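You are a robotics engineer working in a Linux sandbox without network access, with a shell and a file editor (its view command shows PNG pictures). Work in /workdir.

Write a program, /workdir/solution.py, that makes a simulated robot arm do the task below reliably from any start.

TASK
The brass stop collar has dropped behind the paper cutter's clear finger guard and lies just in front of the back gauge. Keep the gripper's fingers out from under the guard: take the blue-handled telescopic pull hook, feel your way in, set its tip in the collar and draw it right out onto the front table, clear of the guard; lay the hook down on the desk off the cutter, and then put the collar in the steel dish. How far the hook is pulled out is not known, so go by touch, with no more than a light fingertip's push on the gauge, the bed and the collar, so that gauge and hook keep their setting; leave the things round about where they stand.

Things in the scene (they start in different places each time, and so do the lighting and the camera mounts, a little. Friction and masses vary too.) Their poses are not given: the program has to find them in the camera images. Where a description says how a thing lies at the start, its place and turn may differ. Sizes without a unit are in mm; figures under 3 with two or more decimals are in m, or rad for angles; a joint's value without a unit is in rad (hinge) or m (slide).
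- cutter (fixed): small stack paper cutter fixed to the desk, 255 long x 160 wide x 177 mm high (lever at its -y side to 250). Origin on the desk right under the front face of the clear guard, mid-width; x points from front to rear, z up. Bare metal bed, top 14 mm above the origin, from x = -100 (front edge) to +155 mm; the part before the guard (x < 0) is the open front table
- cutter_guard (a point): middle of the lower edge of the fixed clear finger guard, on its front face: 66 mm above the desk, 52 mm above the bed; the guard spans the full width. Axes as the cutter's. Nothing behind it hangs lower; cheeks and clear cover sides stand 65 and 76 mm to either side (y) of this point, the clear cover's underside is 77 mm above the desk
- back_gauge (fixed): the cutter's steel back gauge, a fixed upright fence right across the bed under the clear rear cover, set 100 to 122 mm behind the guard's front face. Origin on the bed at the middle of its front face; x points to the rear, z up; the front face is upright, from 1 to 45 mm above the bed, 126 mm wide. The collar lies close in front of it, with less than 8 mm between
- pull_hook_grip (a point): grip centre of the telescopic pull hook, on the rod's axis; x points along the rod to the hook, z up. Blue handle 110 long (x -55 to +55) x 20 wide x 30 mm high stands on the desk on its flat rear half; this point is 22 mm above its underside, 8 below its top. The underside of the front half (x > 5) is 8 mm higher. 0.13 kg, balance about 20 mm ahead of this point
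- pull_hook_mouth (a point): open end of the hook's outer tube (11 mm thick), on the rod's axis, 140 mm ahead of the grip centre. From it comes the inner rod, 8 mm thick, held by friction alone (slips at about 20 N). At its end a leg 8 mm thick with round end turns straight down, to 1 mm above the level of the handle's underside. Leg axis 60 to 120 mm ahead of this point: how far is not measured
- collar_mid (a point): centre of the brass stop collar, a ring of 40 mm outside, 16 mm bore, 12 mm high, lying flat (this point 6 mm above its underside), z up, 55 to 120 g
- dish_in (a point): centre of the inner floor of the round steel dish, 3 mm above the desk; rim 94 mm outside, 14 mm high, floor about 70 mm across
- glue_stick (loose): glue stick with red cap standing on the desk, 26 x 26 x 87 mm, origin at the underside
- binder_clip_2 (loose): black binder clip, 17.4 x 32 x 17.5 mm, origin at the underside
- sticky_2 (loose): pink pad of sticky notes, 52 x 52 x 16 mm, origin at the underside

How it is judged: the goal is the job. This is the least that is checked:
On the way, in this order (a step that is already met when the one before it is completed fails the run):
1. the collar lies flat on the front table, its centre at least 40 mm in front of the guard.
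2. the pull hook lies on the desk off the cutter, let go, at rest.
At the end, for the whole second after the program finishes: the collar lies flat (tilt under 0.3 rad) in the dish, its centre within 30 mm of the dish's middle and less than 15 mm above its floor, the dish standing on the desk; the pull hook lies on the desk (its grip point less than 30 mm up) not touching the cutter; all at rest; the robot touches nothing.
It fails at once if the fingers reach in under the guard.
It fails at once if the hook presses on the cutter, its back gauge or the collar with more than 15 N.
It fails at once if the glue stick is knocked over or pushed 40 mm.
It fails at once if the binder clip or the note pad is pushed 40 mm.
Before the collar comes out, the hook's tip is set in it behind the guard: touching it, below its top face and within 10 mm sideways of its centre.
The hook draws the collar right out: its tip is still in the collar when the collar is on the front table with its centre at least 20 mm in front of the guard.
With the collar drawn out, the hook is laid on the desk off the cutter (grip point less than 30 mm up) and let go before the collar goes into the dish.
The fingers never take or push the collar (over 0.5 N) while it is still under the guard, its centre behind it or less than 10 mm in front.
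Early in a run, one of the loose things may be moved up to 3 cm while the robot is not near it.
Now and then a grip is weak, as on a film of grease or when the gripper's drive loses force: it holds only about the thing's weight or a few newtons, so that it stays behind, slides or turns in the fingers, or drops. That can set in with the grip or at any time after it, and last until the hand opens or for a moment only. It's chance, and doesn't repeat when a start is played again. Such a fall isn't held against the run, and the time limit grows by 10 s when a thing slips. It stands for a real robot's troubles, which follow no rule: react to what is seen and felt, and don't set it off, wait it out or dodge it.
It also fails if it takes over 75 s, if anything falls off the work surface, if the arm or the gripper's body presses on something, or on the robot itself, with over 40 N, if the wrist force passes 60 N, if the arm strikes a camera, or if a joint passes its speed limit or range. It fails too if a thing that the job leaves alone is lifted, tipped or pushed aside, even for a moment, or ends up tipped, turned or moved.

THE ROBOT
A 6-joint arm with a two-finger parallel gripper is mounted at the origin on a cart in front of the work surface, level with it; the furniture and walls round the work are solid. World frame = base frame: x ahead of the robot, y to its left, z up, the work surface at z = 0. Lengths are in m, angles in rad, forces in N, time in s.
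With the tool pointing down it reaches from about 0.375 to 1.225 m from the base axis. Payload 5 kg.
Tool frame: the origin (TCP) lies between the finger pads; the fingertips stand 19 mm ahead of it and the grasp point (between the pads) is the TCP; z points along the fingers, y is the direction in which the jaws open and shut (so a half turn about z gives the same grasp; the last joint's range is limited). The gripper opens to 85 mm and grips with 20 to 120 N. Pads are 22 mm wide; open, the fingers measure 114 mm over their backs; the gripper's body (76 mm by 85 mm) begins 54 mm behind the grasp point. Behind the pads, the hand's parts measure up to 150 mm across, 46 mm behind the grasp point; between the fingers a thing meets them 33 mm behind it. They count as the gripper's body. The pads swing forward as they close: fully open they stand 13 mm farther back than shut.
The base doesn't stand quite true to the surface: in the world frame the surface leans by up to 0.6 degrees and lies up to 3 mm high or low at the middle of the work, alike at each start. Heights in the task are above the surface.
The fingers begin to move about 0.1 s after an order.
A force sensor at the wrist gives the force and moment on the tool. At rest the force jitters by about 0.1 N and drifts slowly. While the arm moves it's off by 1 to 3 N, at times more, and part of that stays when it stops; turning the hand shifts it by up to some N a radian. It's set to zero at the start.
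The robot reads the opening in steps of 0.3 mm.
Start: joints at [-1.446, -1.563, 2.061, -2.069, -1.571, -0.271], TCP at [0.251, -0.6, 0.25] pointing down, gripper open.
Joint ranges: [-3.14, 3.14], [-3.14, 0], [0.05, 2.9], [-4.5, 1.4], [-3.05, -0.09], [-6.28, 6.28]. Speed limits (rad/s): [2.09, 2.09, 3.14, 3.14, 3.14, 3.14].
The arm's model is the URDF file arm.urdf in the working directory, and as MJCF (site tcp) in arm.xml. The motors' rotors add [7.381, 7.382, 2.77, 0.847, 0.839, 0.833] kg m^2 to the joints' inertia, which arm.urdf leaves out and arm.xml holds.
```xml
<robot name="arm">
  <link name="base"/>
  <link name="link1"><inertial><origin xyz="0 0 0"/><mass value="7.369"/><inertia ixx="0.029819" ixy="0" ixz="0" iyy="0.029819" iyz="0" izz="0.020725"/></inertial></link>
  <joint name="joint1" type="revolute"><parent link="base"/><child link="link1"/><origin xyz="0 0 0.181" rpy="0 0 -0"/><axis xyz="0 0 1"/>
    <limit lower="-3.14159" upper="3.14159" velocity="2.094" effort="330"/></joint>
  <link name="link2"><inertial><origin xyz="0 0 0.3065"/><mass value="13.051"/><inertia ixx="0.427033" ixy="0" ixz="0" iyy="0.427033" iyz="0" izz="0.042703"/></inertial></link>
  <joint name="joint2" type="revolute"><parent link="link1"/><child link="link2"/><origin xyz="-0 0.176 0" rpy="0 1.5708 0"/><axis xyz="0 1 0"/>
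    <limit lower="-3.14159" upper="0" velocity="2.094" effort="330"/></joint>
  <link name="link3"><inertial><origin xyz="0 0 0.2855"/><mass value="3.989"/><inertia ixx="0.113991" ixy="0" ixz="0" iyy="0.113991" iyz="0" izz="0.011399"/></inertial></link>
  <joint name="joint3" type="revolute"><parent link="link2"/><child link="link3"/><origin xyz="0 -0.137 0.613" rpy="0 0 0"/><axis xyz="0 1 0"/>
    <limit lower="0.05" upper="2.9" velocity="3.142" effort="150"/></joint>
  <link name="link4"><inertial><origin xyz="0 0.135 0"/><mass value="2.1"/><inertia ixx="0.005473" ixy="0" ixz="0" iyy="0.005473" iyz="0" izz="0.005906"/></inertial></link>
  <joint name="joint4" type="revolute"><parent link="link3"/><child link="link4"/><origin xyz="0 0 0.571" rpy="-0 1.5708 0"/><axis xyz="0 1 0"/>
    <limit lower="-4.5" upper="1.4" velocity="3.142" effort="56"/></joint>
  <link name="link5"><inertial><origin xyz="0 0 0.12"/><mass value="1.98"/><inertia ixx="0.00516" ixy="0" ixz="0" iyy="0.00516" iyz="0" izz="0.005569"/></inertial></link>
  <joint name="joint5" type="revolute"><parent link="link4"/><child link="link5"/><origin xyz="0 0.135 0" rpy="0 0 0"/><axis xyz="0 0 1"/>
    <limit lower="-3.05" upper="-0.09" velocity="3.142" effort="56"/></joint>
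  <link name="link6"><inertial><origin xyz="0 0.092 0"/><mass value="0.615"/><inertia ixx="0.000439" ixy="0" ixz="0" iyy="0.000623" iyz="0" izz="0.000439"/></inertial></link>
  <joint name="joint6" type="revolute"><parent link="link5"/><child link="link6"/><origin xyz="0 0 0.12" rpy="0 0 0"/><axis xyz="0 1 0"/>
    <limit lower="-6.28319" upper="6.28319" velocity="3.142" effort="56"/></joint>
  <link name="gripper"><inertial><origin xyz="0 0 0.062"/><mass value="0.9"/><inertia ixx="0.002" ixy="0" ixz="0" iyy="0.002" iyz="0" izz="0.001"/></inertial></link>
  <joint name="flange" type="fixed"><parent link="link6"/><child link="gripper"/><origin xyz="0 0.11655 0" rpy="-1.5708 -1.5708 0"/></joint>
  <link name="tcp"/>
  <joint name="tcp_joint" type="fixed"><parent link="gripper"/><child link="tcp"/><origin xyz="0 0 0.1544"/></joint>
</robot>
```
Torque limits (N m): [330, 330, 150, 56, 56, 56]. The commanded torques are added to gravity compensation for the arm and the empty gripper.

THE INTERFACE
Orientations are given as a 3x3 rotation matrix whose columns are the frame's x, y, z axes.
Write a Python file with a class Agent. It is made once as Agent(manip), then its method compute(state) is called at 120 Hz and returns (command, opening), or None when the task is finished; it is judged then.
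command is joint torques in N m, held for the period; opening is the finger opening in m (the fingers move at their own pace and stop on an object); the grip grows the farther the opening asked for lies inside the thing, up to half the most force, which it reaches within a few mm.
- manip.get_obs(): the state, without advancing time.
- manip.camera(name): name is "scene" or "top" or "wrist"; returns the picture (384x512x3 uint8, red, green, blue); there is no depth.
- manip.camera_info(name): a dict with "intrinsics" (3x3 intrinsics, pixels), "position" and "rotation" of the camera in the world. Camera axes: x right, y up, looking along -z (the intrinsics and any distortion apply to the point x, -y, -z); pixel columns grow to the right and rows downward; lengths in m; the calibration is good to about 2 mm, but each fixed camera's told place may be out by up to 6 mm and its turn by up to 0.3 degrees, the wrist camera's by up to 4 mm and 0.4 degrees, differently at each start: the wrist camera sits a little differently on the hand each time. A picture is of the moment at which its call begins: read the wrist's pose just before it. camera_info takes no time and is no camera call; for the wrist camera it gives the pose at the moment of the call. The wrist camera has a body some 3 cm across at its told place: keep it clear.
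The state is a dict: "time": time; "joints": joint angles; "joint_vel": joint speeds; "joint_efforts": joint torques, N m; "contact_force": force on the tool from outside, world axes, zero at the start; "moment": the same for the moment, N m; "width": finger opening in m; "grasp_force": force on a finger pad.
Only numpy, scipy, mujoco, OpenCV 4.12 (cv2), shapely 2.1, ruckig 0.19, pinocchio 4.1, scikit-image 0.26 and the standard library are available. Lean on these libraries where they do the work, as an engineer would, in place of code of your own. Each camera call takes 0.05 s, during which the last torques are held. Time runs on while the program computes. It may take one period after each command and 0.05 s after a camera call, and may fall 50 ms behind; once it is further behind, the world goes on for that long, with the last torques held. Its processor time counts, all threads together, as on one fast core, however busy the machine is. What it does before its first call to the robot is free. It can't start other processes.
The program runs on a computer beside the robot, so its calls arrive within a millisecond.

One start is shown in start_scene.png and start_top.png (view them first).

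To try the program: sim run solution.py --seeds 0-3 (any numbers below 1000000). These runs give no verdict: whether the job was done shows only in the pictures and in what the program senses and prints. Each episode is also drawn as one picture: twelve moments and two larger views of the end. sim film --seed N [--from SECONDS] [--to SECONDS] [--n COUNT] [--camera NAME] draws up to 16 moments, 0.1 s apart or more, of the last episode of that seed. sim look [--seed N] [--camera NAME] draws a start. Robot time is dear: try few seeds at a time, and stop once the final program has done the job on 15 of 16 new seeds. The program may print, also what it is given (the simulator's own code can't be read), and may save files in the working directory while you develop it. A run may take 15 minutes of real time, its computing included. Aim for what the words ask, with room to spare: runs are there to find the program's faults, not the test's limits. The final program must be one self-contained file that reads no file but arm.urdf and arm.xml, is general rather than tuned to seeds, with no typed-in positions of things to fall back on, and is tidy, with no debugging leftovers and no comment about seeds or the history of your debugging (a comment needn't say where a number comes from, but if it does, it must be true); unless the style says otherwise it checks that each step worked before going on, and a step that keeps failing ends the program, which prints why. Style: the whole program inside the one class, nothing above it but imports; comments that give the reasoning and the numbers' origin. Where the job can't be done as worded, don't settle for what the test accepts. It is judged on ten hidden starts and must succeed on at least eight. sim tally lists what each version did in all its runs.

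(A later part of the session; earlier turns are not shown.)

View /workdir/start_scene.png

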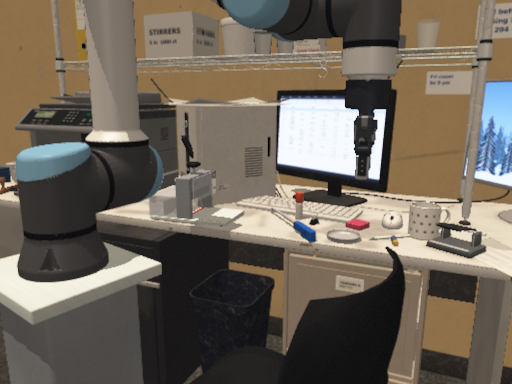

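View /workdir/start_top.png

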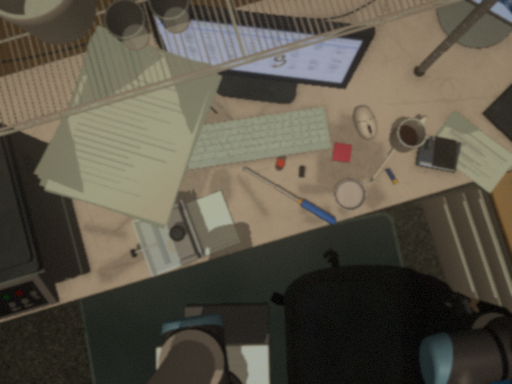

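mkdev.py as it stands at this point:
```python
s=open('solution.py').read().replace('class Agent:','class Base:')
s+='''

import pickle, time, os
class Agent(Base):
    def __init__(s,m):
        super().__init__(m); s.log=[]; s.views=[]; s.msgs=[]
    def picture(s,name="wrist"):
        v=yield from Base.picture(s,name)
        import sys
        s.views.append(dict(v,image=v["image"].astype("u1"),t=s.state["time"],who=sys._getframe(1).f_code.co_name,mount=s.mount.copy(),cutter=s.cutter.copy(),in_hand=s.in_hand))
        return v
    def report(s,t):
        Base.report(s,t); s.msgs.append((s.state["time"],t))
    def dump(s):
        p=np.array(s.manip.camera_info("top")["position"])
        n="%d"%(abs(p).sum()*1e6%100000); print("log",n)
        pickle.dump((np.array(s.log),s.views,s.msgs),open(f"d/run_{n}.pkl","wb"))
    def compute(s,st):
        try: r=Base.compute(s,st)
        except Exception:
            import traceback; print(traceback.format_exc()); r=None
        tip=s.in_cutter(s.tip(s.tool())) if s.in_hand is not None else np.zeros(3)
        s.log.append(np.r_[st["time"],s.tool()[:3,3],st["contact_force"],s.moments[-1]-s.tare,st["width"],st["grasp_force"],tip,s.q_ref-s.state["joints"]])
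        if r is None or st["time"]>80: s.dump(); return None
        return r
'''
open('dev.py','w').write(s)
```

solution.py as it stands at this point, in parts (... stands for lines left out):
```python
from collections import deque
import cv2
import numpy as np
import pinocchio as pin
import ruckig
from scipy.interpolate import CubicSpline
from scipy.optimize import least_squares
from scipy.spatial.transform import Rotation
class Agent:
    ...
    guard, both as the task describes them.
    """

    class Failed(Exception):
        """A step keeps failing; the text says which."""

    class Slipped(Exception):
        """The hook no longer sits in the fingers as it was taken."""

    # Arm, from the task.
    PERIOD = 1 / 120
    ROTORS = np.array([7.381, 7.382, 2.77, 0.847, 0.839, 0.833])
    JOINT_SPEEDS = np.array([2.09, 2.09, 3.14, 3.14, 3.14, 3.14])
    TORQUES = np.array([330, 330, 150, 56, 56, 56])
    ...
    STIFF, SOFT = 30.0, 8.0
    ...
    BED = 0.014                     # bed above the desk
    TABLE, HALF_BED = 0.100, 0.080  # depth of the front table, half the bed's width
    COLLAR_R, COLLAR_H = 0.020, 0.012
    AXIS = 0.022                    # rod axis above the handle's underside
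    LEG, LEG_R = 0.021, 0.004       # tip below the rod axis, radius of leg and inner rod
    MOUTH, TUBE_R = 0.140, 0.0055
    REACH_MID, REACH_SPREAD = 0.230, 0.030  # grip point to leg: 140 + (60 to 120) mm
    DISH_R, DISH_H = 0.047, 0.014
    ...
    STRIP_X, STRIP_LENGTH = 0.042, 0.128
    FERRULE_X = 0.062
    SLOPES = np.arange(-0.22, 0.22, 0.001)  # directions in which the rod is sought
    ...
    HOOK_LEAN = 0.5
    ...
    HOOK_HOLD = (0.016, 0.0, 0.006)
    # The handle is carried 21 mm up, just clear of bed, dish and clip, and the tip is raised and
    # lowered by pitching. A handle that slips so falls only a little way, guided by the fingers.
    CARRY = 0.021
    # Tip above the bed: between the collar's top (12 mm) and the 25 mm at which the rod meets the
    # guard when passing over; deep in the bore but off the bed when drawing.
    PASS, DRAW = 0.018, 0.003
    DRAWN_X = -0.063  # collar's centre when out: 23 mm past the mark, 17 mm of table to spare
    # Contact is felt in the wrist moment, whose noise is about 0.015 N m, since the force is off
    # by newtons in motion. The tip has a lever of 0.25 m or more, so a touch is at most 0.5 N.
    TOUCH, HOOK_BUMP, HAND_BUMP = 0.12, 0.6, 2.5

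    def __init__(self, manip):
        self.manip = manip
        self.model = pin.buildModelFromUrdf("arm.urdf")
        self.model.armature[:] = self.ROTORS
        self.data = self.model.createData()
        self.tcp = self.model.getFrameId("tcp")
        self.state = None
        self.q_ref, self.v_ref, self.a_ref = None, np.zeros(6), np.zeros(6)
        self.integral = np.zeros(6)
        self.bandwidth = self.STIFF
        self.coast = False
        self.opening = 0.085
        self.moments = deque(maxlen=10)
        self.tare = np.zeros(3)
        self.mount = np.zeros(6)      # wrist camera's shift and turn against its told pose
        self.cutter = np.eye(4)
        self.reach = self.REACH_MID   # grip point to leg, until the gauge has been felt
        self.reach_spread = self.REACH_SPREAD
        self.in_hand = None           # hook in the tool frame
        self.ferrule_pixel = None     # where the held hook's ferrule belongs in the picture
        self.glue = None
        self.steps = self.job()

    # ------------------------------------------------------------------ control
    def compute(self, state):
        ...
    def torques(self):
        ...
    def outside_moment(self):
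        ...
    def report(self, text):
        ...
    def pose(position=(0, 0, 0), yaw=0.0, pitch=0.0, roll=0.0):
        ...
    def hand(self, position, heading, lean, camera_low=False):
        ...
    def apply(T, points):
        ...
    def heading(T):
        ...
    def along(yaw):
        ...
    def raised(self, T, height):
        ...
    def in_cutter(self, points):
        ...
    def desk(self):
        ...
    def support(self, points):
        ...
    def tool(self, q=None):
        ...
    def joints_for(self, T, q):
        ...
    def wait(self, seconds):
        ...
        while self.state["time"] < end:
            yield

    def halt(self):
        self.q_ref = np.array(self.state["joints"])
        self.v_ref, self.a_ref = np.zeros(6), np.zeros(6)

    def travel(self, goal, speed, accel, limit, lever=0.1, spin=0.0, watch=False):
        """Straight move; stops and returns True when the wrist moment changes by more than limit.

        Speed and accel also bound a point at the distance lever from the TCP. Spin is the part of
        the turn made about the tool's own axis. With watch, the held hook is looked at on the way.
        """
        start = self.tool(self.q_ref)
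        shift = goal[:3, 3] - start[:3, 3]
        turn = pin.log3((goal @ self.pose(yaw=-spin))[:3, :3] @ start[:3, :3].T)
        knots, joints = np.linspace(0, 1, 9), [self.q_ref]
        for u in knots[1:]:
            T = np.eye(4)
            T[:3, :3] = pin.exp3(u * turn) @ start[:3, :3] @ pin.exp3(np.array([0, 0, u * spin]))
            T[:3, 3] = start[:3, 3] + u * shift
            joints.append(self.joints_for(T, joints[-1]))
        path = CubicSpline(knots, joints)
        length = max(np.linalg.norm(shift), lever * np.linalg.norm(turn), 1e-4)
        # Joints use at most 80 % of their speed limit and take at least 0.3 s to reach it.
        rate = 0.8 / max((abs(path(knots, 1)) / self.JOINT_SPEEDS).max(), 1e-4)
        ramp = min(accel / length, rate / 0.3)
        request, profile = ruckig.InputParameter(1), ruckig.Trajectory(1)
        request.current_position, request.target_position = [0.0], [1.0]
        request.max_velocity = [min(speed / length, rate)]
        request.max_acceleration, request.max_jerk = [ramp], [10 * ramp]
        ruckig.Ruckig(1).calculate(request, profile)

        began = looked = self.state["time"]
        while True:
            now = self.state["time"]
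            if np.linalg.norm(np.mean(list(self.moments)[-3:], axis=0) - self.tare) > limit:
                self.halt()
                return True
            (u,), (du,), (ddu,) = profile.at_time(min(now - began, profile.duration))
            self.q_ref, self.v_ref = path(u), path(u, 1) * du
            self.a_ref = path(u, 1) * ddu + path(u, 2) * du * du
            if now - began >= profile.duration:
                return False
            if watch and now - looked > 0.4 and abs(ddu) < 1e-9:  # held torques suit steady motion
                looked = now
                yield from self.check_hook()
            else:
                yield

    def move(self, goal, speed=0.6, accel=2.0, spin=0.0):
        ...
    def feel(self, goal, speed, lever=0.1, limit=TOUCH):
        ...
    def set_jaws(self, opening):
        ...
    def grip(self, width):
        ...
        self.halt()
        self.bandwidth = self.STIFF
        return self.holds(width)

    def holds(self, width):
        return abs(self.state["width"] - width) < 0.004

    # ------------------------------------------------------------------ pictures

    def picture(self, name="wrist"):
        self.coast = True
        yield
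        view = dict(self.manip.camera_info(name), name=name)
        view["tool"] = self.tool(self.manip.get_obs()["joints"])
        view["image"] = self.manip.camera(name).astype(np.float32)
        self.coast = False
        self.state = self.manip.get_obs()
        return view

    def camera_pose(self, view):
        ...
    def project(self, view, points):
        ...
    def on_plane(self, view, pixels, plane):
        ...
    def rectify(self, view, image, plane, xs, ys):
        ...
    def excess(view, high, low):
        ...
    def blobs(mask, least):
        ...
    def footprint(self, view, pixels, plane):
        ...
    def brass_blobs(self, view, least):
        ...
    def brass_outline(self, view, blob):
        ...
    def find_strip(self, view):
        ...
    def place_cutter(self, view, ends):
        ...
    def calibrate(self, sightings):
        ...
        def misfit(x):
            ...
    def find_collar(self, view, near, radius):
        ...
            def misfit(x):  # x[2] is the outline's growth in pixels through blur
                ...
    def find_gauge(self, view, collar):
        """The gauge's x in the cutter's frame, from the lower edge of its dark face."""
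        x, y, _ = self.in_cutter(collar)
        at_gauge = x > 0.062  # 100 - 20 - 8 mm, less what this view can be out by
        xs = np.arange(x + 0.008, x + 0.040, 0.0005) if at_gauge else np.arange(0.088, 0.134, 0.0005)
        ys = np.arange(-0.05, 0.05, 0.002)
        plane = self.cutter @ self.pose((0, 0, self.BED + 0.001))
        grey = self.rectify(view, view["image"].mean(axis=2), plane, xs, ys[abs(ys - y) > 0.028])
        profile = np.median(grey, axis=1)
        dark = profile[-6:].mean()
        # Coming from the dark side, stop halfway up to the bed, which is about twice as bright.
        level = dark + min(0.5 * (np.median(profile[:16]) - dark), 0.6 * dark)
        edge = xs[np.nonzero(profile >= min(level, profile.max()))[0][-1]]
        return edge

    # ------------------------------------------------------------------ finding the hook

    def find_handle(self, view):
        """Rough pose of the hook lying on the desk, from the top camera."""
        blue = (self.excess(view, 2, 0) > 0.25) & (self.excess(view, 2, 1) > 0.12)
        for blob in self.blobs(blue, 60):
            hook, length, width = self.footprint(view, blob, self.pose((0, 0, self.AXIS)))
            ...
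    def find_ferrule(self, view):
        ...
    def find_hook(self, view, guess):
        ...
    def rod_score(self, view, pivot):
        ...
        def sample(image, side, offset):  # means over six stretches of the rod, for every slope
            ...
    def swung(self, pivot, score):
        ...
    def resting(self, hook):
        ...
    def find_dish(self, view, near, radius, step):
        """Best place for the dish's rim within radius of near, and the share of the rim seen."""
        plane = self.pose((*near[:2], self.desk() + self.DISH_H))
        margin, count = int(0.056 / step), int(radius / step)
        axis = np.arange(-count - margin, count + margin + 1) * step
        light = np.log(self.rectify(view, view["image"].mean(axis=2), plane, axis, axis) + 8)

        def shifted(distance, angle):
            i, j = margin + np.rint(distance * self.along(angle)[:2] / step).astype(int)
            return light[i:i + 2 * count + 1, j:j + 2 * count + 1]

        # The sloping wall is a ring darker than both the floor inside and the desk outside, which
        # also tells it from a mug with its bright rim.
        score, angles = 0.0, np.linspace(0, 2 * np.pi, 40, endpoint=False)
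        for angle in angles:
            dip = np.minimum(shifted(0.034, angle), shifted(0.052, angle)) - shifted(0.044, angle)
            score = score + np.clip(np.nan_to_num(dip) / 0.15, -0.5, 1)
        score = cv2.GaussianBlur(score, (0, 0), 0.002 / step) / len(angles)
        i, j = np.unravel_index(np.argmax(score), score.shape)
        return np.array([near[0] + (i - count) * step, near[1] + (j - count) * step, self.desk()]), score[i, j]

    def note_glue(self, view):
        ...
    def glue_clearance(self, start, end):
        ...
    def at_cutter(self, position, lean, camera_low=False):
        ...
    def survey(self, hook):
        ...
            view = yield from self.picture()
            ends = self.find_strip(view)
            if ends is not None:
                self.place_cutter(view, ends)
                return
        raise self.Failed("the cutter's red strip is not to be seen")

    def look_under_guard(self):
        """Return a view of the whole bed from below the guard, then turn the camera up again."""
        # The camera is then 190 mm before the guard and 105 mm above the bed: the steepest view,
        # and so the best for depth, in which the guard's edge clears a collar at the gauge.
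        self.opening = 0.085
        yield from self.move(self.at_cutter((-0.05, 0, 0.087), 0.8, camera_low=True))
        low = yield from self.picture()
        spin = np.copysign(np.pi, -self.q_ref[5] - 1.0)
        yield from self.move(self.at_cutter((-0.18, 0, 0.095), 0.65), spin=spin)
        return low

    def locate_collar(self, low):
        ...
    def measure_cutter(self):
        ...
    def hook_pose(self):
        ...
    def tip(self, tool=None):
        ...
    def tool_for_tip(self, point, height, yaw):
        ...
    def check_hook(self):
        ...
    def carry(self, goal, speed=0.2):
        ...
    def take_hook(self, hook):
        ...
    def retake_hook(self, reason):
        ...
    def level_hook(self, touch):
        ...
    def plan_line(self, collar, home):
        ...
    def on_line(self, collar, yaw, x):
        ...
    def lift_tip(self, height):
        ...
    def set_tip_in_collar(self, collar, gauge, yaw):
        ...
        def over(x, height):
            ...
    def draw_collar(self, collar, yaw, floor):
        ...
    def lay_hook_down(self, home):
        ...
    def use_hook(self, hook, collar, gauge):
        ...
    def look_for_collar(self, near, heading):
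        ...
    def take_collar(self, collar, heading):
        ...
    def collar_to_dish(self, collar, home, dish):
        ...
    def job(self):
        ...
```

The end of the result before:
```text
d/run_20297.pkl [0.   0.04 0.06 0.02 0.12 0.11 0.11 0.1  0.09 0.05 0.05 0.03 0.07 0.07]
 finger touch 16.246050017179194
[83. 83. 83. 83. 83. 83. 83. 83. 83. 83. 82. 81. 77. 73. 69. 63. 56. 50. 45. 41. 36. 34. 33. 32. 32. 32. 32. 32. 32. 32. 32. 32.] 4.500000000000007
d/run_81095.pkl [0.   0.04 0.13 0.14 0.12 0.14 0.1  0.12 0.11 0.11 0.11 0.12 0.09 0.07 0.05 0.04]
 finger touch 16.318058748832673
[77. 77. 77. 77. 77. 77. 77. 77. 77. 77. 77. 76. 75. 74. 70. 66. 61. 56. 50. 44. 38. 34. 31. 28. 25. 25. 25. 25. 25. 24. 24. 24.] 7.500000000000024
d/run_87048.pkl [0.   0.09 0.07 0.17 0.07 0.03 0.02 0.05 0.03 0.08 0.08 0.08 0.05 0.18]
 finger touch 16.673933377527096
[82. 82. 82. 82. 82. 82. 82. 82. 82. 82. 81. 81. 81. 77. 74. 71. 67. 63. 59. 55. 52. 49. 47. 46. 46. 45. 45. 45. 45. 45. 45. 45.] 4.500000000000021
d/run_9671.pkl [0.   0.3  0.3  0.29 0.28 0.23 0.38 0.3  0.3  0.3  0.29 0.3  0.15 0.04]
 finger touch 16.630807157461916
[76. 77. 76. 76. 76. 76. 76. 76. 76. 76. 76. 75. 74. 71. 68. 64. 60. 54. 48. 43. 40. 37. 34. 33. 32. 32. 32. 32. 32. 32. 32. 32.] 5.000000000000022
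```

```bash
cd /workdir; python - <<'E'
s=open('solution.py').read()
def between(a,b,new):
    global s
    i=s.index(a); j=s.index(b,i) if b else len(s); s=s[:i]+new+s[j:]
def rep(a,b):
    global s
    assert s.count(a)==1,(a,s.count(a)); s=s.replace(a,b)

rep('"""The hook no longer sits in the fingers as it was taken."""','"""The thing in the hand is no longer held as it was taken."""')
between("    DRAWN_X = -0.063","    def __init__",'''    DRAWN_X = -0.063  # collar's centre when out: 23 mm past the mark, 17 mm of table to spare
    # With this lean the camera stays clear of the cutter's head while the collar is picked. The
    # pads' lowest corner is then 22 mm below the TCP and 4 mm behind it, and the collar's centre
    # is put near that corner.
    COLLAR_LEAN = 0.35
    COLLAR_HOLD = (-0.002, 0.0, 0.022)
    # Contact is felt in the wrist moment (N m), whose noise is about 0.015, since the force is off
    # by newtons in motion. The tip has a lever of 0.25 m or more, so a touch is 0.5 N at most.
    TOUCH, HOOK_BUMP, HAND_BUMP = 0.12, 0.6, 2.5
    # Speeds of approach to a touch: the hook's tip gives a little, handle and fingers do not.
    TIP_CREEP, HAND_CREEP = 0.014, 0.007
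    FIRM = 30.0  # N on a pad, half of what a sound grip reads

''')
between("        self.cutter = np.eye(4)","        self.steps =",'''        self.cutter = np.eye(4)
        self.side = -0.065            # y up to which the way out of the cutter is free
        self.reach = self.REACH_MID   # the hook's grip point to its leg
        self.reach_known = False
        self.load = None              # (width, least pad force) that the hand should feel
        self.in_hand = None           # the held hook in the tool frame
        self.ferrule_pixel = None     # where its ferrule belongs in the wrist picture
        self.glue = None
''')
between("    def travel(","    # ------------------------------------------------------------------ pictures",'''    def plan_move(self, goal, speed, accel, lever, spin):
        """A straight move as a joint path over u = 0..1, its timing, and the u'' to brake with."""
        start = self.tool(self.q_ref)
        shift = goal[:3, 3] - start[:3, 3]
        turn = pin.log3((goal @ self.pose(yaw=-spin))[:3, :3] @ start[:3, :3].T)
        knots, joints = np.linspace(0, 1, 9), [self.q_ref]
        for u in knots[1:]:
            T = np.eye(4)
            T[:3, :3] = pin.exp3(u * turn) @ start[:3, :3] @ pin.exp3(np.array([0, 0, u * spin]))
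            T[:3, 3] = start[:3, 3] + u * shift
            joints.append(self.joints_for(T, joints[-1]))
        path = CubicSpline(knots, joints)
        length = max(np.linalg.norm(shift), lever * np.linalg.norm(turn), 1e-4)
        # Joints use at most 70 % of their speed limit and take at least 0.3 s to get there.
        rate = 0.7 / max((abs(path(knots, 1)) / self.JOINT_SPEEDS).max(), 1e-4)
        ramp = min(accel / length, rate / 0.3)
        request, timing = ruckig.InputParameter(1), ruckig.Trajectory(1)
        request.current_position, request.target_position = [0.0], [1.0]
        request.max_velocity = [min(speed / length, rate)]
        request.max_acceleration, request.max_jerk = [ramp], [10 * ramp]
        ruckig.Ruckig(1).calculate(request, timing)
        return path, timing, min(3.0 / length, rate / 0.15)

    def travel(self, goal, speed, accel, limit, lever=0.1, spin=0.0, watch=False):
        """Straight move; stops and returns True when the wrist moment changes by more than limit.

        Speed and accel also bound a point at the distance lever from the TCP. Spin is the part of
        the turn made about the tool's own axis. A load that is lost stops the move and raises
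        Slipped; with watch, so does a hook that is seen to have shifted.
        """
        path, timing, braking = self.plan_move(goal, speed, accel, lever, spin)

        def follow(u, du, ddu):
            self.q_ref, self.v_ref = path(u), path(u, 1) * du
            self.a_ref = path(u, 1) * ddu + path(u, 2) * du * du

        began = looked = self.state["time"]
        in_place = True
        while True:
            now = self.state["time"]
            (u,), (du,), (ddu,) = timing.at_time(min(now - began, timing.duration))
            follow(u, du, ddu)
            met = np.linalg.norm(np.mean(list(self.moments)[-3:], axis=0) - self.tare) > limit
            lost = self.load is not None and not self.holds(*self.load)
            if met or lost or not in_place:
                break
            if now - began >= timing.duration:
                return False
            if watch and now - looked > 0.4 and abs(ddu) < 1e-9:  # held torques suit steady motion
                looked = now
                in_place = self.hook_in_place((yield from self.picture(settle=0)))
            else:
                yield
        while du > braking * self.PERIOD:
            follow(u, du, -braking)
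            yield
            u, du = u + (du - braking * self.PERIOD / 2) * self.PERIOD, du - braking * self.PERIOD
        self.halt()
        if lost:
            raise self.Slipped("the grip has failed")
        if not in_place:
            raise self.Slipped("the hook has shifted in the fingers")
        return True

    def move(self, goal, speed=0.5, spin=0.0):
        """Move through free space without the hook."""
        if (yield from self.travel(goal, speed, 1.5, self.HAND_BUMP, spin=spin)):
            raise self.Failed("the hand met something on its way")

    def rise_to(self, height):
        """Straight up to this height of the TCP above the desk, away from any contact."""
        start = self.tool(self.q_ref)
        rise = self.desk() + height - start[2, 3]
        if rise > 0.001:
            yield from self.travel(self.raised(start, rise), 0.2, 1.0, np.inf)
        yield from self.take_tare()

    def take_tare(self):
        yield from self.wait(0.1)
        self.tare = np.mean(self.moments, axis=0)

    def feel(self, goal, speed, lever=0.1, limit=TOUCH):
        """Creep to goal; on a touch ease off 0.7 mm and return the tool's pose at the touch."""
        yield from self.take_tare()
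        start = self.tool(self.q_ref)
        if not (yield from self.travel(goal, speed, 0.2, limit, lever)):
            return None
        touch = self.tool()
        shift, turn = start[:3, 3] - touch[:3, 3], pin.log3(start[:3, :3] @ touch[:3, :3].T)
        share = 0.0007 / max(np.linalg.norm(shift), lever * np.linalg.norm(turn), 0.0007)
        eased = touch.copy()
        eased[:3, :3] = pin.exp3(share * turn) @ touch[:3, :3]
        eased[:3, 3] += share * shift
        yield from self.travel(eased, 0.05, 1.0, np.inf, lever)
        return touch

    def set_jaws(self, opening):
        """Order an opening and wait until the fingers have come to rest."""
        self.load, self.opening = None, opening
        yield from self.wait(0.15)  # they start 0.1 s after the order
        for _ in range(30):
            width = self.state["width"]
            yield from self.wait(0.05)
            if abs(self.state["width"] - width) < 0.0005:
                break

    def grip(self, width):
        """Close gently, at 40 mm/s; True if the jaws then hold a thing of this width firmly."""
        self.bandwidth = self.SOFT
        self.opening = self.state["width"]
        while self.opening > width - 0.008:
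            self.opening -= 0.04 * self.PERIOD
            yield
        yield from self.set_jaws(0.0)
        self.halt()
        self.bandwidth = self.STIFF
        if not self.holds(width, self.FIRM):
            self.report(f"poor grip: {self.state['width'] * 1000:.0f} mm, {self.state['grasp_force']:.0f} N")
            return False
        return True

    def holds(self, width, force=0.0):
        return abs(self.state["width"] - width) < 0.004 and self.state["grasp_force"] >= force

''')
between("    def picture(","        self.coast = False\n        self.state",'''    def picture(self, name="wrist", settle=0.1):
        """A picture with its camera's calibration and the tool's pose at that moment."""
        yield from self.wait(settle)
        self.coast = True
        yield
        view = dict(self.manip.camera_info(name), name=name)
        view["tool"] = self.tool(self.manip.get_obs()["joints"])
        view["image"] = self.manip.camera(name).astype(np.float32)
''')
between("        at_gauge = x > 0.062","    # ------------------------------------------------------------------ finding the hook",'''        # A collar this far back has not been pulled yet and is 0 to 8 mm from the gauge.
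        unmoved = x > 0.068
        xs = np.arange(x + 0.005, x + 0.045, 0.0005) if unmoved else np.arange(0.085, 0.140, 0.0005)
        ys = np.arange(-0.05, 0.05, 0.002)
        plane = self.cutter @ self.pose((0, 0, self.BED + 0.001))
        grey = self.rectify(view, view["image"].mean(axis=2), plane, xs, ys[abs(ys - y) > 0.028])
        profile = np.median(grey, axis=1)
        # So flat a view smears the edge over some 12 mm. Find its foot from the dark side, since
        # streaks of light may cross the bed, and take the point halfway up.
        dark = profile[-8:].mean()
        foot = np.nonzero(profile >= min(1.15 * dark, profile.max()))[0][-1]
        bright = profile[max(foot - 20, 0):foot + 1].max()
        edge = xs[np.nonzero(profile[:foot + 1] >= (dark + bright) / 2)[0][-1]]
        if unmoved and edge < x + self.COLLAR_R + 0.011:
            return x + self.COLLAR_R + np.clip(edge - x - self.COLLAR_R, 0.001, 0.007)
        return edge

''')
rep("np.clip(np.nan_to_num(dip) / 0.15, -0.5, 1)","np.clip(np.nan_to_num(dip) / 0.08, -0.5, 1)")
rep('''        return np.array([near[0] + (i - count) * step, near[1] + (j - count) * step, self.desk()]), score[i, j]''',
'''        centre = near[:2] + (np.array([i, j]) - count) * step
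        return np.r_[centre, self.desk()], score[i, j]''')
between("    def look_under_guard(",None,'''    def half_turn(self):
        """The half turn of the hand that keeps the last joint near the middle of its range."""
        return np.copysign(np.pi, -self.q_ref[5])

    def look_under_guard(self):
        """Return a view of the whole bed from below the guard, then turn the camera up again."""
        # The camera is then 190 mm before the guard and 105 mm above the bed: the steepest view,
        # and so the best for depth, in which the guard's edge clears a collar at the gauge.
        yield from self.move(self.at_cutter((-0.05, 0, 0.087), 0.8, camera_low=True))
        low = yield from self.picture()
        # From here the strip shows below the guard, whose plastic would wash out its colour.
        yield from self.move(self.at_cutter((-0.195, 0, 0.11), 0.65), spin=self.half_turn())
        return low

    def measure_cutter(self):
        """Fit cutter and camera mount to three views from the front; return the lowest view."""
        yield from self.move(self.at_cutter((-0.07, 0, 0.15), 0.45, camera_low=True))
        high = yield from self.picture()
        ends = self.find_strip(high)
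        if ends is not None:
            self.place_cutter(high, ends)
        low = yield from self.look_under_guard()
        turned = yield from self.picture()
        sightings = [(view, self.find_strip(view)) for view in (low, turned, high)]
        if any(ends is None for _, ends in sightings[:2]):
            raise self.Failed("the cutter's red strip is not to be seen from close by")
        error = self.calibrate([s for s in sightings if s[1] is not None])
        if error > 3:
            raise self.Failed(f"the views of the cutter disagree by {error:.0f} pixels")
        # Whatever hides the strip's -y end stands in the way of the collar too.
        self.side = self.on_plane(low, sightings[0][1][0], self.raised(self.cutter, self.BED))[1]
        return low

    # ------------------------------------------------------------------ handling the hook

    def hook_pose(self):
        return self.tool(self.q_ref) @ self.in_hand

    def tip(self, tool=None):
        hook = self.hook_pose() if tool is None else tool @ self.in_hand
        return self.apply(hook, (self.reach, 0, -self.LEG))

    def tool_for_tip(self, point, height, yaw):
        """Tool pose that has the tip at height above the bed over point, the handle at CARRY."""
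        pitch = (self.BED + height + self.LEG - self.CARRY - self.AXIS) / self.reach
        hook = self.pose((*point[:2], self.desk() + self.BED + height), yaw, pitch)
        return hook @ self.pose((-self.reach, 0, self.LEG)) @ np.linalg.inv(self.in_hand)

    def hook_in_place(self, view):
        # The ferrule's pixel keeps within 0.4; 1.3 are 0.7 mm of sliding or 3 degrees of pitch.
        pixel, _ = self.find_ferrule(view)
        return pixel is not None and np.linalg.norm(pixel - self.ferrule_pixel) < 1.3

    def check_hook(self):
        """A picture of the held hook; raises Slipped unless it sits as it was taken."""
        view = yield from self.picture()
        if not self.hook_in_place(view):
            raise self.Slipped("the hook has shifted in the fingers")
        return view

    def carry(self, goal, speed=0.15):
        """Move the hook where it should meet nothing."""
        if (yield from self.travel(goal, speed, 0.8, self.HOOK_BUMP, self.reach, watch=True)):
            raise self.Slipped("the hook met something on its way")

    def lift_tip(self, height):
        yield from self.carry(self.tool_for_tip(self.tip(), height, self.heading(self.hook_pose())), 0.08)

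    def lowest_hold(self, hook):
        """Height of the TCP at which the fingers beside this hook still clear bed or desk."""
        return self.support(self.apply(hook, (0.03, 0, 0))) + 0.026

    def take_hook(self, hook):
        """Grip the hook that lies about at this pose and lift it a little; return where it lay."""
        hold = self.hand(self.HOOK_HOLD, 0.0, self.HOOK_LEAN)
        for _ in range(8):
            view = yield from self.picture()
            self.note_glue(view)
            seen = self.find_hook(view, self.resting(hook))
            if seen is None:  # step back for a wider view
                self.opening = 0.085
                yield from self.rise_to(min(self.tool()[2, 3] + 0.05, 0.2))
                continue
            hook = self.resting(seen)
            goal = hook @ hold
            goal[2, 3] = max(goal[2, 3], self.lowest_hold(hook))
            # The jaws open only 7 mm to either side of the handle, since the dish may be next to
            # it. So the hand comes down only after a look from right above.
            self.opening = 0.034
            offset = self.apply(np.linalg.inv(hook), self.tool()[:3, 3]) - self.HOOK_HOLD
            skew = np.linalg.norm(pin.log3(goal[:3, :3] @ self.tool()[:3, :3].T))
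            if abs(offset[1]) > 0.004 or abs(offset[0]) > 0.02 or offset[2] > 0.05 or skew > 0.15:
                yield from self.rise_to(goal[2, 3] - self.desk() + 0.035)
                yield from self.move(self.raised(goal, 0.035), 0.3)
                continue
            if abs(self.state["width"] - self.opening) > 0.002:
                yield from self.set_jaws(self.opening)
            yield from self.take_tare()
            yield from self.travel(goal, 0.04, 0.5, self.HOOK_BUMP)
            if (yield from self.grip(0.02)):
                # Closing shifts the hook a little, so measure it again, now against the hand.
                view = yield from self.picture()
                seen = self.find_hook(view, hook)
                if seen is not None:
                    self.in_hand = np.linalg.inv(view["tool"]) @ seen
                    self.ferrule_pixel, _ = self.find_ferrule(view)
                    yield from self.rise_to(self.tool()[2, 3] - self.desk() + self.DRAW)
                    self.load = (0.02, self.FIRM)
                    return hook
            yield from self.set_jaws(max(0.034, self.state["width"] + 0.008))
        raise self.Failed("cannot get hold of the hook")

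    def put_hook_down_here(self):
        """Lower a slipping hook as far as it goes and let go of it."""
        self.load = None
        if self.holds(0.02):
            down = self.tool(self.q_ref)
            down[2, 3] = min(down[2, 3], self.lowest_hold(self.hook_pose()) + 0.002)
            yield from self.travel(down, self.TIP_CREEP, 0.5, 1.5 * self.HOOK_BUMP)
        yield from self.set_jaws(0.034)
        yield from self.take_tare()

    def true_up_hook(self, views):
        """Refine the hook's heading in the hand from views in which its shadow falls differently."""
        pivot = self.in_hand @ self.pose((self.FERRULE_X, 0, 0))
        score = 0.0
        for view in views:
            self.coast = True  # a score takes several control periods
            yield
            score = score + self.rod_score(view, view["tool"] @ pivot)
            self.coast = False
            yield from self.wait(0.05)
        self.in_hand = self.swung(pivot, score)

    def level_hook(self, touch):
        """Correct the hook's pitch in the hand so that its tip is on the bed at this tool pose."""
        error = self.desk() + self.BED - self.tip(touch)[2]
        self.in_hand = self.in_hand @ self.pose(pitch=error / self.reach)

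    def plan_line(self, collar, home):
        """Heading of the straight line along which the hook goes in and draws the collar out.

        The line leads back to where the handle lay, which is free desk, as far as the cheeks and
        the glue stick allow.
        """
        x, y, _ = self.in_cutter(collar)
        costs = []
        for turn in np.arange(-0.3, 0.3, 0.005):
            yaw = self.heading(self.cutter) + turn
            out = self.on_line(collar, yaw, self.DRAWN_X)
            # The collar is to pass the cheeks with 10 mm and end on the table with 15 mm to spare.
            passing = y - max(x, 0) * np.tan(turn)
            beyond = max(passing - 0.035, self.side + 0.030 - passing,
                         abs(self.in_cutter(out)[1]) - 0.045, 0)
            # The hand takes up to 75 mm to its side and the glue stick 13.
            crowded = max(0.1 - self.glue_clearance(out - 0.31 * self.along(yaw), out), 0)
            astray = abs(np.cross(self.along(yaw), home[:3, 3] - collar)[2])
            costs.append((100 * beyond + 10 * crowded + astray, yaw))
        return min(costs)[1]

    def on_line(self, collar, yaw, x):
        """The point of the hook's line that has this x in the cutter's frame."""
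        run = (x - self.in_cutter(collar)[0]) / np.cos(yaw - self.heading(self.cutter))
        return collar + run * self.along(yaw)

    def feel_bed_and_gauge(self, collar, gauge, yaw):
        """Touch the bed to learn the tip's height, then the gauge to learn the hook's length."""
        def over(x, height):
            return self.tool_for_tip(self.on_line(collar, yaw, x), height, yaw)

        # Whatever the hook's length, its tip is then over the bed and not over the collar.
        collar_x = self.in_cutter(collar)[0]
        clear_x = -0.05 if collar_x > -0.01 else collar_x + 0.035
        # After a slip the tip may have lain on the collar, 12 mm higher than thought, and it still
        # has to fit under the guard. So until the bed is felt it only just clears the collar.
        height = self.COLLAR_H + 0.0025
        yield from self.lift_tip(height)
        views = [(yield from self.check_hook())]
        yield from self.carry(over(clear_x, height))
        views.append((yield from self.check_hook()))
        on_bed = yield from self.feel(over(clear_x, -0.016), self.TIP_CREEP, self.reach)
        views.append((yield from self.check_hook()))
        if on_bed is None:
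            raise self.Slipped("the hook gave way on the bed")
        yield from self.true_up_hook(views)
        self.level_hook(on_bed)

        # Go in above the collar, and creep from where the longest hook is 10 mm off the gauge.
        margin = 0.010 + (0 if self.reach_known else self.REACH_SPREAD)
        yield from self.carry(over(clear_x, self.PASS), 0.08)
        yield from self.carry(over(gauge - self.LEG_R - margin, self.PASS), 0.06)
        yield from self.check_hook()
        at_gauge = yield from self.feel(over(gauge - self.LEG_R + margin, self.PASS), self.TIP_CREEP)
        yield from self.check_hook()
        if at_gauge is None:
            raise self.Slipped("the hook gave way on the gauge")
        short = gauge - self.LEG_R - self.in_cutter(self.tip(at_gauge))[0]
        self.reach += short / np.cos(yaw - self.heading(self.cutter))
        self.level_hook(on_bed)
        self.report(f"gauge felt: the hook is pulled out {(self.reach - self.MOUTH) * 1000:.0f} mm")

    def set_tip_in_collar(self, collar, yaw):
        """Lower the tip into the bore; True once it has gone down to the bed there."""
        # The leg has 4 mm of play in the bore. If it lands on the ring, try a little to each side.
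        for dx, dy in ((0, 0), (-1, 0), (1, 0), (0, 1), (0, -1)):
            spot = self.apply(self.pose(collar, yaw), (0.005 * dx, 0.005 * dy, 0))
            yield from self.carry(self.tool_for_tip(spot, self.PASS - 0.002, yaw), 0.08)
            down = yield from self.feel(self.tool_for_tip(spot, -0.006, yaw), self.TIP_CREEP,
                                        self.reach, 2 * self.TOUCH)
            yield from self.check_hook()
            height = None if down is None else self.tip(down)[2] - self.desk() - self.BED
            if height is None or height > self.COLLAR_H + 0.003:
                raise self.Slipped("the hook's tip is not at the height it should be")
            if height < 0.005:
                self.level_hook(down)
                self.reach_known = True
                return True
            self.report(f"the tip landed on the collar, {height * 1000:.0f} mm above the bed")
            yield from self.lift_tip(self.PASS - 0.002)
        return False

    def draw_out(self, collar, yaw, height):
        """Pull back along the line until a collar, which trails the leg by its play, is out."""
        yield from self.lift_tip(height)
        end = self.on_line(collar, yaw, self.DRAWN_X - 0.004)
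        yield from self.carry(self.tool_for_tip(end, height, yaw), 0.06)
        yield from self.check_hook()
        # Free the leg from the bore's wall, or it would tip the collar on its way up.
        yield from self.carry(self.tool_for_tip(end + 0.003 * self.along(yaw), height, yaw), 0.05)

    def lay_hook_down(self, home):
        """Back to the place it came from, which is known to be free, and let go."""
        yield from self.lift_tip(self.PASS)
        yield from self.check_hook()
        home_tip = self.apply(home, (self.reach, 0, 0))
        yield from self.carry(self.tool_for_tip(home_tip, self.PASS, self.heading(home)))
        yield from self.check_hook()
        down = home @ np.linalg.inv(self.in_hand)
        yield from self.carry(self.raised(down, 0.005), 0.08)
        yield from self.feel(self.raised(down, -0.004), self.HAND_CREEP)
        yield from self.set_jaws(0.034)
        yield from self.rise_to(0.08)

    def use_hook(self, hook, collar, gauge):
        """Take the hook, draw the collar out and lay the hook down, resuming after a slip.

        Returns where the hook lies and where the collar should now be.
        """
        self.opening = 0.06
        yield from self.move(hook @ self.hand((0.03, 0, 0.105), 0.0, self.HOOK_LEAN))
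        home = yield from self.take_hook(hook)
        yaw = self.plan_line(collar, home)
        hooked, drawn = None, False
        for _ in range(6):
            try:
                if hooked is None:
                    yield from self.feel_bed_and_gauge(collar, gauge, yaw)
                    hooked = yield from self.set_tip_in_collar(collar, yaw)
                if not drawn:
                    yield from self.draw_out(collar, yaw, self.DRAW if hooked else self.COLLAR_H + 0.0025)
                    drawn = True
                yield from self.lay_hook_down(home)
                hook = self.find_hook((yield from self.picture()), home)
                if hook is not None and np.linalg.norm(hook[:2] - home[:2]) < 0.1:
                    return hook, self.on_line(collar, yaw, self.DRAWN_X)
                self.report("the hook does not lie as it was put; taking it again")
                hook = home
            except self.Slipped as reason:
                self.report(f"{reason}; taking the hook again")
                yield from self.put_hook_down_here()
                hook = self.hook_pose()
                if not self.reach_known:
                    self.reach = self.REACH_MID
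            yield from self.take_hook(hook)
        raise self.Failed("the hook keeps slipping")

    # ------------------------------------------------------------------ handling the collar

    def look_for_collar(self, near, heights=(0.115,)):
        """Look down on a place, from above the glue stick's top; return the collar and the view."""
        heading = self.heading(self.cutter)
        for height in heights:
            yield from self.rise_to(height)
            place = np.r_[near[:2], self.desk() + height] - 0.03 * self.along(heading)
            yield from self.move(self.hand(place, heading, self.COLLAR_LEAN))
            view = yield from self.picture()
            collar = self.find_collar(view, np.r_[near[:2], self.support(near)], 0.4)
            if collar is not None:  # again, now at the height of what it lies on
                return self.find_collar(view, np.r_[collar[:2], self.support(collar)], 0.04), view
        return None, view

    def collar_heading(self, collar, hook, dish):
        """The hand's heading that gives the fingers room; square to the cutter where it can be."""
        square = self.heading(self.cutter)
        if self.support(collar) > self.desk():
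            return square
        xs = np.arange(-0.055, self.reach, 0.005)
        sides = np.where(xs < 0.055, 0.010, self.TUBE_R)
        edge = np.linspace(-1, 1, 41)
        low_things = np.vstack(
            [self.apply(hook, np.c_[xs, side * sides, 0 * xs]) for side in (-1, 1)]
            + [[dish + 0.043 * self.along(np.pi * k) for k in edge]]
            + [self.apply(self.cutter, np.c_[0 * edge - self.TABLE, self.HALF_BED * edge, 0 * edge])])
        rooms = []
        for turn in np.arange(-1.5, 1.51, 0.1):
            frame = self.pose(collar, square + turn)
            # An open finger covers 22 mm by 15 mm, its middle 34 mm to the side of the TCP.
            p = abs(self.apply(np.linalg.inv(frame), low_things))
            room = np.maximum(p[:, 0] - 0.011, abs(p[:, 1] - 0.034) - 0.0075).min()
            wide = self.glue_clearance(*self.apply(frame, [[-0.015, -0.05, 0], [-0.015, 0.05, 0]]))
            rooms.append((min(room, wide - 0.045, 0.005) - 0.001 * abs(turn), square + turn))
        return max(rooms)[1]

    def take_collar(self, collar, heading):
        """Grip the collar and lift it over the hook's height; return the TCP's height above it."""
        grasp = self.pose(collar, heading) @ self.hand(self.COLLAR_HOLD, 0.0, self.COLLAR_LEAN)
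        self.opening = 0.054
        yield from self.move(self.raised(grasp, self.tool()[2, 3] - grasp[2, 3]))
        if not (yield from self.travel(self.raised(grasp, 0.015), 0.2, 1.0, self.HAND_BUMP)):
            # Open this far, the pads stand about 4 mm back, so they touch down below the grasp.
            if not (yield from self.travel(grasp, 0.03, 0.5, self.HOOK_BUMP)):
                yield from self.feel(self.raised(grasp, -0.009), self.HAND_CREEP)
        yield from self.rise_to(self.tool()[2, 3] - self.desk() + 0.0035)  # room to swing forward
        if not (yield from self.grip(2 * self.COLLAR_R)):
            raise self.Slipped("the collar is not held firmly")
        above = self.tool()[2, 3] - collar[2]
        self.load = (2 * self.COLLAR_R, 0.0)
        yield from self.rise_to(0.038 + above)  # the hook's handle is 30 mm high
        return above

    def place_collar(self, above, hook, dish):
        """Carry the collar to the dish, set it down and let go; return the dish's exact place."""
        def holding(point):
            return self.pose(point, self.heading(self.cutter)) @ self.hand(
                (*self.COLLAR_HOLD[:2], above), 0.0, self.COLLAR_LEAN)

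        # Stop short of the dish, so that the camera sees most of its rim past the collar.
        stop = dish - 0.04 * self.along(self.heading(self.cutter))
        route = [stop] if self.glue_clearance(self.tool()[:3, 3], stop) > 0.1 else [hook[:3, 3], stop]
        for point in route:
            yield from self.move(holding(np.r_[point[:2], self.desk() + 0.038]), 0.25)
        dish, share = self.find_dish((yield from self.picture()), dish, 0.025, 0.001)
        if share < 0.12:
            raise self.Failed("the dish is not where the top camera saw it")
        over = holding(dish + [0, 0, 0.003])
        yield from self.move(self.raised(over, 0.03), 0.2)
        if not (yield from self.travel(self.raised(over, 0.005), 0.04, 0.5, self.HOOK_BUMP)):
            yield from self.feel(self.raised(over, -0.008), self.HAND_CREEP)
        yield from self.set_jaws(0.05)
        return dish

    def collar_to_dish(self, collar, hook):
        """Put the collar in the dish, going after it again until it is seen to lie there."""
        dish, share = self.find_dish((yield from self.picture("top")), hook[:3, 3], 0.35, 0.0025)
        self.report(f"dish top {share:.2f}")
        for _ in range(5):
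            try:
                above = yield from self.take_collar(collar, self.collar_heading(collar, hook, dish))
                dish = yield from self.place_collar(above, hook, dish)
            except self.Slipped as reason:
                self.report(f"{reason}; looking for the collar")
                yield from self.set_jaws(0.054)
            collar, view = yield from self.look_for_collar(self.tool()[:3, 3], (0.115, 0.22))
            if collar is None:
                raise self.Failed("the collar is lost")
            # On the 70 mm floor the collar lies flat up to 15 mm from the middle.
            if np.linalg.norm((collar - dish)[:2]) < 0.04:
                dish, share = self.find_dish(view, dish, 0.025, 0.001)
                self.report(f"dish wrist {share:.2f}")
                off = np.linalg.norm((collar - dish)[:2])
                if off < 0.014:
                    self.report(f"done: the collar lies {off * 1000:.0f} mm from the dish's middle")
                    return
        raise self.Failed("the collar keeps slipping")

    # ------------------------------------------------------------------ the job

    def job(self):
        hook = self.find_handle((yield from self.picture("top")))
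        self.tare = np.mean(self.moments, axis=0)
        yield from self.survey(hook)
        low = yield from self.measure_cutter()
        for tries_left in (2, 1, 0):
            collar = self.find_collar(low, self.apply(self.cutter, (0.03, 0, self.BED)), 0.13)
            if collar is None:
                raise self.Failed("the collar is not to be seen on the cutter's bed")
            self.report(f"collar {self.in_cutter(collar).round(4)} gap {self.find_gauge(low, collar)-self.in_cutter(collar)[0]-.02:.4f} side {self.side:.3f} z {self.desk():.4f}")
            hook, expected = yield from self.use_hook(hook, collar, self.find_gauge(low, collar))
            self.opening = 0.054
            collar, _ = yield from self.look_for_collar(expected)
            if collar is not None and self.in_cutter(collar)[0] < -0.045:
                break
            if not tries_left:
                raise self.Failed("the collar does not come out")
            self.report("the collar has not come right out; looking under the guard again")
            self.opening = 0.085
            yield from self.move(self.at_cutter((-0.115, 0, 0.13), 0.5, True), spin=self.half_turn())
            low = yield from self.look_under_guard()
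        self.report(f"the collar is out, {-self.in_cutter(collar)[0] * 1000:.0f} mm before the guard")
        self.report(f"error {(self.in_cutter(collar)-self.in_cutter(expected)).round(4)}")
        yield from self.collar_to_dish(collar, hook)
''')
open('solution.py','w').write(s)

d=open('mkdev.py').read()
d=d.replace('def picture(s,name="wrist"):\n        v=yield from Base.picture(s,name)','def picture(s,*a,**k):\n        v=yield from Base.picture(s,*a,**k)')
open('mkdev.py','w').write(d)
E
mkdir -p d/old; mv d/run_* d/old; python mkdev.py; sim run dev.py --seeds 4-11 | grep -v drawn
```

```text
seed 4: ran (40.67 s)
  peaks (forces smoothed over 0.04 s; joint_speed as a share of its limit): {'wrist_N': 4.96, 'joint_speed': 0.7}
  printed:
      5.4 s  collar [0.0939 0.0025 0.014 ] gap 0.0025 side -0.062 z 0.0015
     17.3 s  gauge felt: the hook is pulled out 117 mm
     29.0 s  the collar is out, 63 mm before the guard
     29.0 s  error [ 0.0003 -0.001   0.    ]
     29.2 s  dish top 0.82
     39.4 s  dish wrist 0.26
     39.4 s  done: the collar lies 1 mm from the dish's middle
    log 87628
seed 5: ran (41.36 s)
  peaks (forces smoothed over 0.04 s; joint_speed as a share of its limit): {'wrist_N': 5.57, 'joint_speed': 0.7}
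  printed:
      5.4 s  collar [ 0.0878 -0.0146  0.014 ] gap 0.0030 side -0.064 z 0.0017
     17.5 s  gauge felt: the hook is pulled out 116 mm
     29.3 s  the collar is out, 64 mm before the guard
     29.3 s  error [-0.0007 -0.0003  0.    ]
     29.5 s  dish top 0.88
     40.1 s  dish wrist 0.25
     40.1 s  done: the collar lies 2 mm from the dish's middle
    log 91822
seed 6: ran (44.97 s, 0.06 s of it while the program computed)
  peaks (forces smoothed over 0.04 s; joint_speed as a share of its limit): {'wrist_N': 5.38, 'joint_speed': 0.7}
  printed:
      5.4 s  collar [ 0.1017 -0.0212  0.014 ] gap 0.0035 side -0.064 z 0.0028
     21.3 s  gauge felt: the hook is pulled out 64 mm
     32.9 s  the collar is out, 64 mm before the guard
     32.9 s  error [-0.0006  0.0001  0.    ]
     33.0 s  dish top 0.80
     43.7 s  dish wrist 0.36
     43.7 s  done: the collar lies 3 mm from the dish's middle
    log 19192
seed 7: ran (40.99 s, 0.05 s of it while the program computed)
  peaks (forces smoothed over 0.04 s; joint_speed as a share of its limit): {'wrist_N': 4.48, 'joint_speed': 0.7}
  printed:
      5.5 s  collar [ 0.0866 -0.0027  0.014 ] gap 0.0040 side -0.043 z 0.0021
     17.0 s  gauge felt: the hook is pulled out 121 mm
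     28.7 s  the collar is out, 64 mm before the guard
     28.7 s  error [-0.0013 -0.0011  0.    ]
     28.9 s  dish top 0.83
     39.7 s  dish wrist 0.35
     39.7 s  done: the collar lies 2 mm from the dish's middle
    log 76189
seed 8: ran (51.49 s)
  peaks (forces smoothed over 0.04 s; joint_speed as a share of its limit): {'wrist_N': 8.45, 'joint_speed': 0.7}
  printed:
      5.5 s  collar [ 0.0962 -0.0015  0.014 ] gap 0.0070 side -0.050 z 0.0022
     20.7 s  gauge felt: the hook is pulled out 77 mm
     32.6 s  the collar is out, 65 mm before the guard
     32.6 s  error [-0.0016  0.001   0.    ]
     32.8 s  dish top 0.74
     46.8 s  poor grip: 0 mm, 0 N
     46.8 s  the collar is not held firmly; looking for the collar
     50.2 s  giving up: the collar is lost
    log 76108
seed 9: ran (42.87 s)
  peaks (forces smoothed over 0.04 s; joint_speed as a share of its limit): {'wrist_N': 5.23, 'joint_speed': 0.7}
  printed:
      5.4 s  collar [0.0993 0.0157 0.014 ] gap 0.0030 side -0.064 z 0.0033
     19.1 s  gauge felt: the hook is pulled out 94 mm
     30.9 s  the collar is out, 61 mm before the guard
     30.9 s  error [ 0.002  -0.0004  0.    ]
     31.0 s  dish top 0.83
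     41.6 s  dish wrist 0.45
     41.6 s  done: the collar lies 5 mm from the dish's middle
    log 91440
seed 10: ran (44.63 s, 0.13 s of it while the program computed)
  peaks (forces smoothed over 0.04 s; joint_speed as a share of its limit): {'wrist_N': 6.08, 'joint_speed': 0.7}
  printed:
      5.4 s  collar [0.0891 0.0254 0.014 ] gap 0.0050 side -0.064 z 0.0022
     20.9 s  gauge felt: the hook is pulled out 69 mm
     32.5 s  the collar is out, 63 mm before the guard
     32.5 s  error [ 0.0003 -0.0005  0.    ]
     32.7 s  dish top 0.77
     43.3 s  dish wrist 0.28
     43.3 s  done: the collar lies 4 mm from the dish's middle
    log 11937
seed 11: ran (40.93 s, 0.05 s of it while the program computed)
  peaks (forces smoothed over 0.04 s; joint_speed as a share of its limit): {'wrist_N': 5.23, 'joint_speed': 0.7}
  printed:
      5.4 s  collar [ 0.0815 -0.0088  0.014 ] gap 0.0060 side -0.064 z 0.0023
     17.1 s  gauge felt: the hook is pulled out 121 mm
     29.0 s  the collar is out, 64 mm before the guard
     29.0 s  error [-0.0008  0.0005  0.    ]
     29.1 s  dish top 0.59
     39.6 s  dish wrist 0.63
     39.6 s  done: the collar lies 0 mm from the dish's middle
    log 65531
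8 run
```

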